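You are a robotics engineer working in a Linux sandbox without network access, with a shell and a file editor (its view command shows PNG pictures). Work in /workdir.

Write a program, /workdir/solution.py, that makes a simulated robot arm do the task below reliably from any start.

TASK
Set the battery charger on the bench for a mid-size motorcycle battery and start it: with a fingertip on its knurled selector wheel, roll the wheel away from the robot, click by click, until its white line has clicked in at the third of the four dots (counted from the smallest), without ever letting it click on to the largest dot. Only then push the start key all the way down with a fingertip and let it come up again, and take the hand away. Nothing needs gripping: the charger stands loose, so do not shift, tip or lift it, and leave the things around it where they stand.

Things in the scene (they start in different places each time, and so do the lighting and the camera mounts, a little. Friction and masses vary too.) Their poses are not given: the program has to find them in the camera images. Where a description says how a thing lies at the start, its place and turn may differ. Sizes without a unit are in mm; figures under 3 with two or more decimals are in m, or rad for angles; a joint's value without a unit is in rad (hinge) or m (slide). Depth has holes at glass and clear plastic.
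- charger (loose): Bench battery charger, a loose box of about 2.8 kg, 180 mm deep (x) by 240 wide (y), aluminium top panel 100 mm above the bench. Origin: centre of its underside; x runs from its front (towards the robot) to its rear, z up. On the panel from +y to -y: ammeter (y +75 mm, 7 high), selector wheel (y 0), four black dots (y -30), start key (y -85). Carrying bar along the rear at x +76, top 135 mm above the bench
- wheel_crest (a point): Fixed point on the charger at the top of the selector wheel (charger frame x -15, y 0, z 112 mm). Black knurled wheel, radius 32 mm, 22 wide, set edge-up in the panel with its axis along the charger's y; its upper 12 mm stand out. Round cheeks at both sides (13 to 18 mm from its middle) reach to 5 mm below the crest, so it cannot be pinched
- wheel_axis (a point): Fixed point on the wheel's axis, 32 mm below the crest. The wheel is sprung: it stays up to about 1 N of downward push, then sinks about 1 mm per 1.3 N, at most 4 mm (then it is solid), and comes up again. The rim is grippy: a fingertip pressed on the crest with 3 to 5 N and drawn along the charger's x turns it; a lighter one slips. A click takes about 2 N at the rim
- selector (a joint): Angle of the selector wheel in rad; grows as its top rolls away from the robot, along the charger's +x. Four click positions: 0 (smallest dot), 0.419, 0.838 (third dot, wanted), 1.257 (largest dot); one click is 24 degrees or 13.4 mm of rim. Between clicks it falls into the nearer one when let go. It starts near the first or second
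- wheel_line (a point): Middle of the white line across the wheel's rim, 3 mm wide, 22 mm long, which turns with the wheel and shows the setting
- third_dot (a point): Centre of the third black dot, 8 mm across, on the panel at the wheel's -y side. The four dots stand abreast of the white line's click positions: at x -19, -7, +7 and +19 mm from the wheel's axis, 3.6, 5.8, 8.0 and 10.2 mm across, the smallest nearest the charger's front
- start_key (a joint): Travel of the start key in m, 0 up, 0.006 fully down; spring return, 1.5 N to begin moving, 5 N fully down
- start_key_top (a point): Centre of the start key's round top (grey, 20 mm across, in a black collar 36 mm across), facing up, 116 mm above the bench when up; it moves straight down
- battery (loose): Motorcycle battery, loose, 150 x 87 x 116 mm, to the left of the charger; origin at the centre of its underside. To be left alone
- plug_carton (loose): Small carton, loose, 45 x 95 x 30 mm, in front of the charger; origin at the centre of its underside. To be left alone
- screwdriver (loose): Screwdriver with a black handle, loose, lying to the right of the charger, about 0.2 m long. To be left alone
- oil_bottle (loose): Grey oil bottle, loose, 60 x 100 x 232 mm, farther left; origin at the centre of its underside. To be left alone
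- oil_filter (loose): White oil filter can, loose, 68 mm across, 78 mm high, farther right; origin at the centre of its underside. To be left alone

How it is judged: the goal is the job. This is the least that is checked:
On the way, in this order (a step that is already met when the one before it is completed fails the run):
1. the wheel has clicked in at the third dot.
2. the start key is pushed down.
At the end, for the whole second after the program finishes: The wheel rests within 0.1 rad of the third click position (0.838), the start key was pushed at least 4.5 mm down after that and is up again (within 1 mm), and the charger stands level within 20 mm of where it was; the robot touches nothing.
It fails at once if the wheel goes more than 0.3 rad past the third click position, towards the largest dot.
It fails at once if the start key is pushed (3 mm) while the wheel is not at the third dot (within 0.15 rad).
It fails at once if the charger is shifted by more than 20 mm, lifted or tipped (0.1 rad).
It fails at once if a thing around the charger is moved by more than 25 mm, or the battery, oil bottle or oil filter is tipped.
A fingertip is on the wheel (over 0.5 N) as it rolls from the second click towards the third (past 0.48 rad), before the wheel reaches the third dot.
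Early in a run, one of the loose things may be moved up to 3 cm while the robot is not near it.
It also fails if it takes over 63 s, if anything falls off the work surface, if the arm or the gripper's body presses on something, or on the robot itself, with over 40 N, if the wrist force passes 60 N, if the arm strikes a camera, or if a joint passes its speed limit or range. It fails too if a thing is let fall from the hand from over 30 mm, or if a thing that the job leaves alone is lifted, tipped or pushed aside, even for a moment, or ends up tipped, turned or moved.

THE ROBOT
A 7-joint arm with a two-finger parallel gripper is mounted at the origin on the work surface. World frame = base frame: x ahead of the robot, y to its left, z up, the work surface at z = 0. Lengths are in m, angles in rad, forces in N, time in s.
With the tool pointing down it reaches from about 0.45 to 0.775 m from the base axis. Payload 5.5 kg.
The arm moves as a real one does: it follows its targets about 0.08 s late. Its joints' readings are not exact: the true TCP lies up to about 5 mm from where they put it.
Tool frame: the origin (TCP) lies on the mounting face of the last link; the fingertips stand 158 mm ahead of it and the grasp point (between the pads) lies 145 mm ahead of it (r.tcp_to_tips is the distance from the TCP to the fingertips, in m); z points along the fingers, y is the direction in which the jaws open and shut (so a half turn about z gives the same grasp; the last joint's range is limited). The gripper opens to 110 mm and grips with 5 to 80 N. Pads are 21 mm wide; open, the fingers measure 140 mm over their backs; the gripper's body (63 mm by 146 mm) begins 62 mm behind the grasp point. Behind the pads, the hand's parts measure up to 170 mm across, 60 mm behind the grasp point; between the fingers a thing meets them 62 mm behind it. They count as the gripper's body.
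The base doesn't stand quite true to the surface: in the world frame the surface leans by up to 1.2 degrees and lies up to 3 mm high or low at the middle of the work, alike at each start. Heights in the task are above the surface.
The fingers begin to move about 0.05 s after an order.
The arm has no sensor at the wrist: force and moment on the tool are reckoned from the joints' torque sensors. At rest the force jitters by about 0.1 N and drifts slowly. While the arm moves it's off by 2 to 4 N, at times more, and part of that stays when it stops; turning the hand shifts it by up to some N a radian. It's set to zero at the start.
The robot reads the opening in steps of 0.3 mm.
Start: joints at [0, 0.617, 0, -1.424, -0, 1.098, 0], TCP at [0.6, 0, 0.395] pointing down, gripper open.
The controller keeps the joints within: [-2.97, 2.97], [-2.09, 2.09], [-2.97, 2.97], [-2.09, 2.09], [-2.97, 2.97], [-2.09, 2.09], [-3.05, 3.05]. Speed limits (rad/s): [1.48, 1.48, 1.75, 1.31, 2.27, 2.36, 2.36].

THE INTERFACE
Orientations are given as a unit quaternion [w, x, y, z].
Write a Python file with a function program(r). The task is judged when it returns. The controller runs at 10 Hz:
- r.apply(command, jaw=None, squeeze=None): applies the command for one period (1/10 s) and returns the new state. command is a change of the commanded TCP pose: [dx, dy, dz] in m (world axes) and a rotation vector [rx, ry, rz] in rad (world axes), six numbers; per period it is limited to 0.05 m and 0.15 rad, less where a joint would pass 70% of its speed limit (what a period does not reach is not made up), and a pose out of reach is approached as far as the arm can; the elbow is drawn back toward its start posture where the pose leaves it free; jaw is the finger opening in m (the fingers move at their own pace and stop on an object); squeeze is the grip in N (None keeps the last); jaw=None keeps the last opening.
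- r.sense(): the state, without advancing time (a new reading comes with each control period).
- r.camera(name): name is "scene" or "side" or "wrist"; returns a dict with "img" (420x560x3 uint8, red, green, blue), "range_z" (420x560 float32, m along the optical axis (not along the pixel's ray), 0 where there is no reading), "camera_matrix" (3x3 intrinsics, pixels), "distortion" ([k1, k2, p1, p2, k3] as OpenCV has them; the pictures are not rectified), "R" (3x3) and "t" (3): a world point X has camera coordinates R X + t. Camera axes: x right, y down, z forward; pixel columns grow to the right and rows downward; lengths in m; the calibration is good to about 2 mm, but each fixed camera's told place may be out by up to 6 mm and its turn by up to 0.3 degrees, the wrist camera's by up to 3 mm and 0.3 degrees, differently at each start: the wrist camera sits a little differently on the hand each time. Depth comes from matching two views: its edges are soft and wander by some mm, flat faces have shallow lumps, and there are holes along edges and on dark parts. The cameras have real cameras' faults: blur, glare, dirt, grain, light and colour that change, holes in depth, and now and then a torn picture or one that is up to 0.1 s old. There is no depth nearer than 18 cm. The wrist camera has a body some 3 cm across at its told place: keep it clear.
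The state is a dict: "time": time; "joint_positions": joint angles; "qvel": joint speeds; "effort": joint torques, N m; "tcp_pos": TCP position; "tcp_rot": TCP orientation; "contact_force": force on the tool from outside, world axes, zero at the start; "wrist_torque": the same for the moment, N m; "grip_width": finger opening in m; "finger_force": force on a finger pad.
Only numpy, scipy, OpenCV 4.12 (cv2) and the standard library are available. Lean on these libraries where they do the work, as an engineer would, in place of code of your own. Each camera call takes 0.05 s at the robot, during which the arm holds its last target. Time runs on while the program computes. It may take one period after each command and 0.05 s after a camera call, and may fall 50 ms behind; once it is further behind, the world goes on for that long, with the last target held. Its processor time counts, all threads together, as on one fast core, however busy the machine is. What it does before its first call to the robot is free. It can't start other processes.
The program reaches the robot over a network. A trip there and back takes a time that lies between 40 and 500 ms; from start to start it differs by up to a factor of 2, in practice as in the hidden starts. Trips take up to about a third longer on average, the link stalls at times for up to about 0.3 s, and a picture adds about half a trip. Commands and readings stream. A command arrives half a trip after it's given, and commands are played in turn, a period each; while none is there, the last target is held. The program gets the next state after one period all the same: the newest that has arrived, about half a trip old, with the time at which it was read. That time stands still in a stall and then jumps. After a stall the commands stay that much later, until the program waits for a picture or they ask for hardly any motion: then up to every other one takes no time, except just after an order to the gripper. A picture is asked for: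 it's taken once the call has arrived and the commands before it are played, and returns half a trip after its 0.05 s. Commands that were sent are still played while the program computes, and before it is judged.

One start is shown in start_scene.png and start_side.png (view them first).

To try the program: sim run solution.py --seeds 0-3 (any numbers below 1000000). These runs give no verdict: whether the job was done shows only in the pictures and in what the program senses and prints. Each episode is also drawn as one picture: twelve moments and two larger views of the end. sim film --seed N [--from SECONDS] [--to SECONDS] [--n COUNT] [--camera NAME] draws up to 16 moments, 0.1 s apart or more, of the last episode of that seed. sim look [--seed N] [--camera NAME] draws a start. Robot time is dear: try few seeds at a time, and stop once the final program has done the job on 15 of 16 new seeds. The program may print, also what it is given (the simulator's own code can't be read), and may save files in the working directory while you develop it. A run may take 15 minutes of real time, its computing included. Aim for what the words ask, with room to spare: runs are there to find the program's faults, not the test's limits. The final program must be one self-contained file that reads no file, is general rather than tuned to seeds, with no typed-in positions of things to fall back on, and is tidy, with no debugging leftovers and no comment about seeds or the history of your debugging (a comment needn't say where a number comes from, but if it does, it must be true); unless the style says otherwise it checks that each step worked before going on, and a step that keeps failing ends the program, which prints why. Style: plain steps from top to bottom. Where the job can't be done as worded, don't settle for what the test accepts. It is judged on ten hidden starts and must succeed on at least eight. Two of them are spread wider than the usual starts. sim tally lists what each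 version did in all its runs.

View /workdir/start_scene.png

View /workdir/start_side.png

```bash
cd /workdir; ls -la; sim --help; sim run --help; nproc; python3 -c "import cv2,scipy,matplotlib;print(cv2.__version__)"
```

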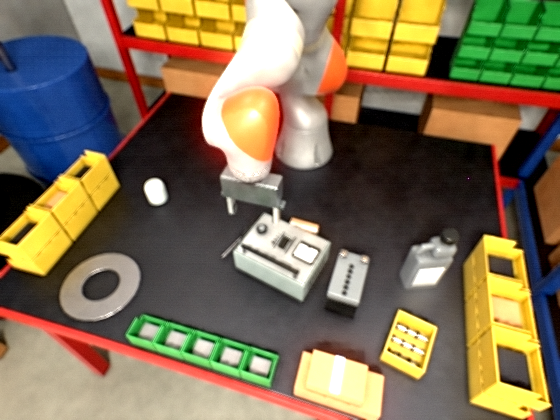

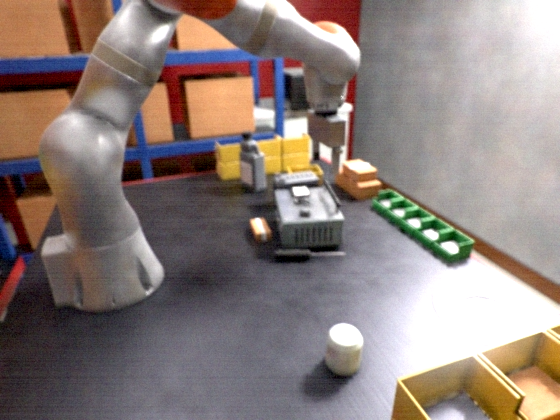

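```text
total 752
drwxr-xr-x  3 agent agent   4096 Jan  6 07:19 .
drwxr-xr-x 23 root  root    4096 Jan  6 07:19 ..
drwxr-xr-x  2 agent agent   4096 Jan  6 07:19 pics
-rw-r--r--  1 agent agent 375273 Jan  1  1970 start_scene.png
-rw-r--r--  1 agent agent 380411 Jan  1  1970 start_side.png
usage: sim [-h] {run,look,film,tally} ...

positional arguments:
  {run,look,film,tally}

options:
  -h, --help            show this help message and exit
usage: sim run [-h] [--seeds SEEDS] [--film] program

positional arguments:
  program

options:
  -h, --help     show this help message and exit
  --seeds SEEDS
  --film
4
Traceback (most recent call last):
  File "<string>", line 1, in <module>
    import cv2,scipy,matplotlib;print(cv2.__version__)
    ^^^^^^^^^^^^^^^^^^^^^^^^^^^
ModuleNotFoundError: No module named 'matplotlib'
```

```bash
cd /workdir; sim look --help; sim film --help; sim look --seed 0 --camera wrist; sim look --seed 1 --camera wrist; ls pics
```

```text
usage: sim look [-h] [--seed SEED] [--camera CAMERA]

options:
  -h, --help       show this help message and exit
  --seed SEED
  --camera CAMERA
usage: sim film [-h] [--seed SEED] [--from START] [--to STOP] [--n N]
                [--camera CAMERA]

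options:
  -h, --help       show this help message and exit
  --seed SEED
  --from START
  --to STOP
  --n N
  --camera CAMERA
picture: /workdir/pics/look_1.png
picture: /workdir/pics/look_2.png
look_1.png
look_2.png
```

View /workdir/pics/look_1.png

View /workdir/pics/look_2.png

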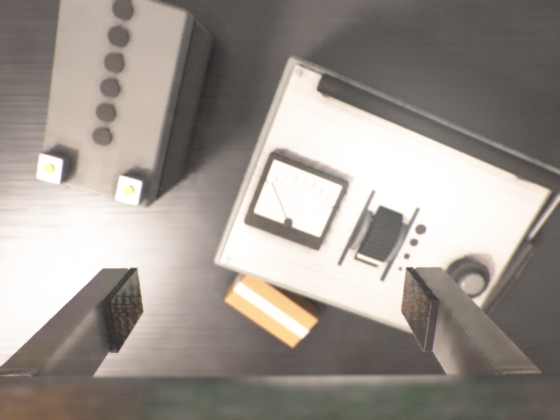

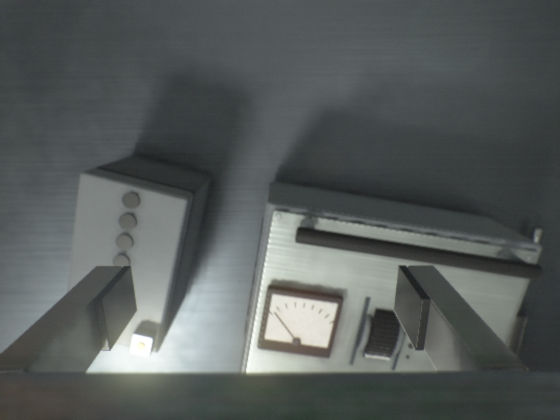

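```bash
cd /workdir; mkdir -p data; cat > probe.py <<'E'
import numpy as np, pickle, time, os
def program(r):
    out=[]
    s=r.sense(); print(s, r.tcp_to_tips)
    for n in ['scene','side','wrist']:
        out.append((n,r.camera(n),r.sense()))
    for i in range(15): s=r.apply([0,0,0.005,0,0,0],jaw=0.0); print(s['time'],s['tcp_pos'],s['grip_width'],s['contact_force'])
    for i in range(6): s=r.apply([0]*6); print(s['time'],s['tcp_pos'],s['grip_width'],s['contact_force'])
    for n in ['scene','side','wrist']:
        out.append((n,r.camera(n),r.sense()))
    k=len([f for f in os.listdir('data') if f.startswith('p')])
    pickle.dump(out,open('data/p%d_%d.pkl'%(k,os.getpid()),'wb'))
E
sim run probe.py --seeds 0-1; ls data
```

```text
seed 0: ran (4.67 s)
  peaks (forces smoothed over 0.04 s; joint_speed as a share of its limit): {'wrist_N': 1.13, 'joint_speed': 0.05}
  printed:
    {'time': 0.0, 'joint_positions': array([-2.10357393e-05,  6.17288477e-01,  4.04578452e-05, -1.42439153e+00,
            3.88258018e-08,  1.09824421e+00,  3.99020030e-05]), 'qvel': array([-0.00352735, -0.00160262, -0.00310916, -0.00059159,  0.00159165,
            0.00480256,  0.00034995]), 'effort': array([-4.06755439e-01, -5.94610767e+01, -5.59139866e-01,  2.51067365e+01,
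           -6.53102018e-01, -8.67911038e-02,  2.84577233e-02]), 'tcp_pos': array([5.99784312e-01, 6.35506651e-06, 3.95019989e-01]), 'tcp_rot': array([8.34218706e-04, 1.39917615e-05, 9.99999652e-01, 1.17479490e-05]), 'contact_force': array([0., 0., 0.]), 'wrist_torque': array([-0.00447118, -0.00289213, -0.00672537]), 'finger_force': 0.0, 'grip_width': 0.11056400000000001} 0.1575
    0.6917 [ 5.99781830e-01 -1.04950011e-05  3.95021705e-01] 0.11056400000000001 [-0.14941499 -0.21946644 -0.00341636]
    0.7917 [ 5.99751523e-01 -2.14598934e-07  3.96617819e-01] 0.10139400000000001 [-0.48215896  1.1425733  -1.18280834]
    0.8917 [5.99770216e-01 1.65231640e-05 4.01357727e-01] 0.064976 [-0.43807405  0.58632201 -2.29407683]
    0.9917 [ 5.99788323e-01 -1.46570877e-05  4.06376797e-01] 0.023580000000000004 [ 1.03159501  0.98113745 -2.05966102]
    1.0833 [5.99772940e-01 8.87724607e-06 4.10980019e-01] 0.003406 [-0.82512185 -0.11743948 -1.76306912]
    1.1917 [ 5.99774985e-01 -1.16015589e-05  4.16390850e-01] 0.000524 [-0.11232546  1.22661041 -1.59813545]
    1.2917 [ 5.99783205e-01 -9.09360223e-06  4.21100125e-01] 0.000524 [-1.278693   -0.58411359 -0.53992646]
    1.3833 [5.99784743e-01 2.23555524e-05 4.25572089e-01] 0.000524 [-0.26159756  1.41397958 -3.04279554]
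    1.4917 [ 5.99774416e-01 -1.69965226e-06  4.30976982e-01] 0.000524 [-0.13557064  0.21367723 -2.0452273 ]
    1.5917 [5.99775175e-01 5.88565655e-06 4.35959206e-01] 0.000524 [-0.52008429  1.21783241 -1.63429984]
    1.6917 [5.99783221e-01 2.60937000e-05 4.40975895e-01] 0.000524 [-1.34626294  0.56873554 -2.18532947]
    1.7917 [ 5.99783163e-01 -7.46179025e-07  4.45959763e-01] 0.000524 [-0.02882759  0.7131356  -2.07342561]
    1.8917 [5.99784342e-01 2.17234694e-05 4.50679299e-01] 0.000524 [ 0.10532203  1.13035896 -2.42625939]
    1.9917 [ 5.99784626e-01 -8.74280160e-06  4.55554072e-01] 0.000524 [ 0.22966607  0.98377986 -2.56281859]
    2.0917 [ 5.99775800e-01 -2.70774532e-06  4.60540451e-01] 0.000524 [-1.19118693  0.81831275 -2.9193014 ]
    2.1833 [5.99777434e-01 1.59509906e-05 4.65141471e-01] 0.000524 [-0.28782852  0.82608165 -1.75738881]
    2.2917 [ 5.99800730e-01 -1.59270669e-05  4.69593876e-01] 0.000524 [-2.03459705  1.33024375 -0.27418851]
    2.3917 [ 5.99790022e-01 -2.55608569e-05  4.70056805e-01] 0.000524 [-1.31768099  0.73225252 -2.33234873]
    2.4917 [5.99775774e-01 5.26431454e-06 4.70022493e-01] 0.000524 [-1.22725216  0.63621305 -2.36657639]
    2.5833 [5.99768895e-01 2.89334611e-06 4.70021789e-01] 0.000524 [-1.07897444  0.71588263 -2.27825698]
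    2.6833 [5.99766982e-01 1.23051067e-05 4.70025641e-01] 0.000524 [-1.10352597  0.64125532 -2.28909483]
seed 1: ran (5.1 s)
  peaks (forces smoothed over 0.04 s; joint_speed as a share of its limit): {'wrist_N': 1.13, 'joint_speed': 0.05}
  printed:
    {'time': 0.0, 'joint_positions': array([ 4.51825295e-06,  6.17311896e-01,  4.82053244e-06, -1.42441696e+00,
            7.25751456e-06,  1.09831180e+00, -1.06073288e-05]), 'qvel': array([-0.00302029, -0.00031487,  0.00350641,  0.00240815,  0.00202691,
            0.00217053,  0.00134337]), 'effort': array([-4.02606018e-01, -5.94302011e+01, -5.44296824e-01,  2.51434905e+01,
           -6.25598396e-01, -7.49326976e-02,  2.79742939e-02]), 'tcp_pos': array([5.99768794e-01, 5.78411087e-06, 3.94996857e-01]), 'tcp_rot': array([ 7.75995371e-04, -7.87818700e-06,  9.99999699e-01,  4.62680578e-06]), 'contact_force': array([0., 0., 0.]), 'wrist_torque': array([ 0.00663666, -0.01518437,  0.00449245]), 'finger_force': 0.0, 'grip_width': 0.11056400000000001} 0.1575
    0.8583 [5.99770682e-01 3.06828821e-06 3.95004697e-01] 0.11056400000000001 [-0.09959757  0.11213589 -0.06995759]
    0.9417 [5.99773959e-01 1.40659113e-05 3.95021325e-01] 0.11056400000000001 [-0.00120828  0.31676817 -0.29277762]
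    1.05 [ 5.99756118e-01 -4.03708219e-06  3.98069450e-01] 0.09065200000000001 [ 0.58691997 -0.60300553 -0.67646648]
    1.1583 [ 5.99776641e-01 -4.48127166e-07  4.03450481e-01] 0.047946 [ 0.88631546  0.79945769 -0.98532996]
    1.25 [5.99786717e-01 8.57875996e-07 4.08096139e-01] 0.012052000000000002 [ 0.7063034   0.98793902 -0.52731721]
    1.3583 [ 5.99777211e-01 -9.66139397e-06  4.13483251e-01] 0.0013100000000000002 [-0.3369221   0.66996742 -0.23817846]
    1.45 [ 5.99794990e-01 -9.76852676e-06  4.18071192e-01] 0.000524 [ 0.43223256  0.7388424  -1.34334683]
    1.55 [5.99773070e-01 1.40587630e-05 4.23056192e-01] 0.000524 [ 1.3945765   1.62819221 -0.98761389]
    1.65 [5.99793097e-01 1.22914967e-07 4.28060008e-01] 0.000524 [ 0.33469806  0.69050043 -0.81251778]
    1.75 [5.99782600e-01 2.75089692e-05 4.33060793e-01] 0.000524 [-0.07238167  0.26308504 -1.25174895]
    1.85 [ 5.99776762e-01 -1.36970272e-05  4.38057146e-01] 0.000524 [-0.23849702  0.86389643 -1.65296187]
    1.95 [5.99792934e-01 1.55634109e-05 4.43055490e-01] 0.000524 [ 0.95488404  1.04919933 -0.49962074]
    2.05 [ 5.99787134e-01 -1.80316820e-05  4.48063818e-01] 0.000524 [ 0.92029838  0.78311461 -1.59989967]
    2.15 [5.99773702e-01 1.73163871e-05 4.53019991e-01] 0.000524 [-0.20296889  1.03544864 -1.94145866]
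    2.25 [5.99781064e-01 1.05168828e-06 4.58034466e-01] 0.000524 [ 1.48296814  2.33806878 -0.93947051]
    2.3417 [ 5.99785375e-01 -2.00947664e-05  4.62601907e-01] 0.000524 [ 0.69906338  1.60616444 -1.72339239]
    2.45 [ 5.99783360e-01 -8.74899691e-06  4.68001953e-01] 0.000524 [ 0.60065657  1.5669882  -0.76444035]
    2.55 [ 5.99791137e-01 -8.29055543e-06  4.69999427e-01] 0.000524 [-0.44318414  1.24340434 -1.33159942]
    2.65 [5.99793606e-01 2.90875933e-05 4.70048360e-01] 0.000524 [-0.39953732  1.3913     -1.69181997]
    2.75 [ 5.99772641e-01 -2.83128805e-05  4.69987876e-01] 0.000524 [-0.37929418  1.40687723 -1.88411163]
    2.85 [5.99774364e-01 5.14020020e-06 4.70011544e-01] 0.000524 [-0.43263788  1.47350323 -1.80465445]
seed 0 drawn, picture: /workdir/pics/film_2_0.png
seed 1 drawn, picture: /workdir/pics/film_2_1.png
2 run
p0_988.pkl
p1_990.pkl
```

```bash
cd /workdir; cat > v.py <<'E'
import pickle,glob,numpy as np,cv2
from scipy.spatial.transform import Rotation as Ro
np.set_printoptions(precision=4,suppress=True)
rows=[]
for f in sorted(glob.glob('data/p[01]_*')):
    o=pickle.load(open(f,'rb'))
    for n,c,s in o:
        print(n,c['camera_matrix'].ravel(),c['distortion'],-c['R'].T@c['t'],list(c))
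        if n=='wrist':
            q=s['tcp_rot'];R=Ro.from_quat([*q[1:],q[0]]).as_matrix()
            print(R.T@(-c['R'].T@c['t']-s['tcp_pos']),'\n',R.T@c['R'].T)
    row=[]
    for i in (5,3):
        c=o[i][1]; d=c['range_z']
        lo,hi=(0.15,0.5) if i==5 else (0.7,1.5)
        dv=cv2.applyColorMap(np.clip((d-lo)/(hi-lo)*255,0,255).astype('u1'),cv2.COLORMAP_TURBO);dv[d==0]=0
        row+=[c['img'][...,::-1],dv]
    rows.append(np.hstack(row[:2]));rows.append(np.hstack(row[2:]))
cv2.imwrite('pics/v.png',np.vstack(rows))
E
python3 v.py
```

View /workdir/pics/v.png

View /workdir/pics/film_2_0.png

```text
scene [361.725    0.     275.3875   0.     361.725  216.5      0.       0.
   1.    ] [0.05 0.   0.   0.   0.  ] [1.1824 0.2629 1.0065] ['img', 'range_z', 'camera_matrix', 'distortion', 'R', 't']
side [379.9337   0.     279.43     0.     379.435  208.17     0.       0.
   1.    ] [-0.0513  0.063  -0.0003  0.0013 -0.0217] [ 0.1438 -0.9499  0.5843] ['img', 'range_z', 'camera_matrix', 'distortion', 'R', 't']
wrist [368.27    0.    279.5     0.    368.375 209.5     0.      0.      1.   ] [-0.0574  0.055   0.      0.      0.    ] [ 0.6758 -0.0048  0.3741] ['img', 'range_z', 'camera_matrix', 'distortion', 'R', 't']
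[-0.076  -0.0048  0.0211] 
 [[ 0.0006  0.9558  0.294 ]
 [-1.      0.0007 -0.0002]
 [-0.0004 -0.294   0.9558]]
scene [361.725    0.     275.3875   0.     361.725  216.5      0.       0.
   1.    ] [0.05 0.   0.   0.   0.  ] [1.1824 0.2629 1.0065] ['img', 'range_z', 'camera_matrix', 'distortion', 'R', 't']
side [379.9337   0.     279.43     0.     379.435  208.17     0.       0.
   1.    ] [-0.0513  0.063  -0.0003  0.0013 -0.0217] [ 0.1438 -0.9499  0.5843] ['img', 'range_z', 'camera_matrix', 'distortion', 'R', 't']
wrist [368.27    0.    279.5     0.    368.375 209.5     0.      0.      1.   ] [-0.0574  0.055   0.      0.      0.    ] [ 0.6758 -0.0048  0.4491] ['img', 'range_z', 'camera_matrix', 'distortion', 'R', 't']
[-0.076  -0.0048  0.0211] 
 [[ 0.0006  0.9558  0.2939]
 [-1.      0.0007 -0.0002]
 [-0.0004 -0.2939  0.9558]]
scene [361.725    0.     275.3875   0.     361.725  216.5      0.       0.
   1.    ] [0.05 0.   0.   0.   0.  ] [1.1845 0.2417 0.968 ] ['img', 'range_z', 'camera_matrix', 'distortion', 'R', 't']
side [379.9337   0.     279.43     0.     379.435  208.17     0.       0.
   1.    ] [-0.0513  0.063  -0.0003  0.0013 -0.0217] [ 0.1437 -0.9357  0.5988] ['img', 'range_z', 'camera_matrix', 'distortion', 'R', 't']
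wrist [368.27    0.    279.5     0.    368.375 209.5     0.      0.      1.   ] [-0.0574  0.055   0.      0.      0.    ] [ 0.6758 -0.0048  0.3741] ['img', 'range_z', 'camera_matrix', 'distortion', 'R', 't']
[-0.076  -0.0047  0.021 ] 
 [[ 0.0006  0.9559  0.2938]
 [-1.      0.0007 -0.0003]
 [-0.0004 -0.2938  0.9559]]
scene [361.725    0.     275.3875   0.     361.725  216.5      0.       0.
   1.    ] [0.05 0.   0.   0.   0.  ] [1.1845 0.2417 0.968 ] ['img', 'range_z', 'camera_matrix', 'distortion', 'R', 't']
side [379.9337   0.     279.43     0.     379.435  208.17     0.       0.
   1.    ] [-0.0513  0.063  -0.0003  0.0013 -0.0217] [ 0.1437 -0.9357  0.5988] ['img', 'range_z', 'camera_matrix', 'distortion', 'R', 't']
wrist [368.27    0.    279.5     0.    368.375 209.5     0.      0.      1.   ] [-0.0574  0.055   0.      0.      0.    ] [ 0.6758 -0.0048  0.4491] ['img', 'range_z', 'camera_matrix', 'distortion', 'R', 't']
[-0.076  -0.0047  0.021 ] 
 [[ 0.0005  0.9558  0.2939]
 [-1.      0.0006 -0.0003]
 [-0.0005 -0.2939  0.9558]]
```

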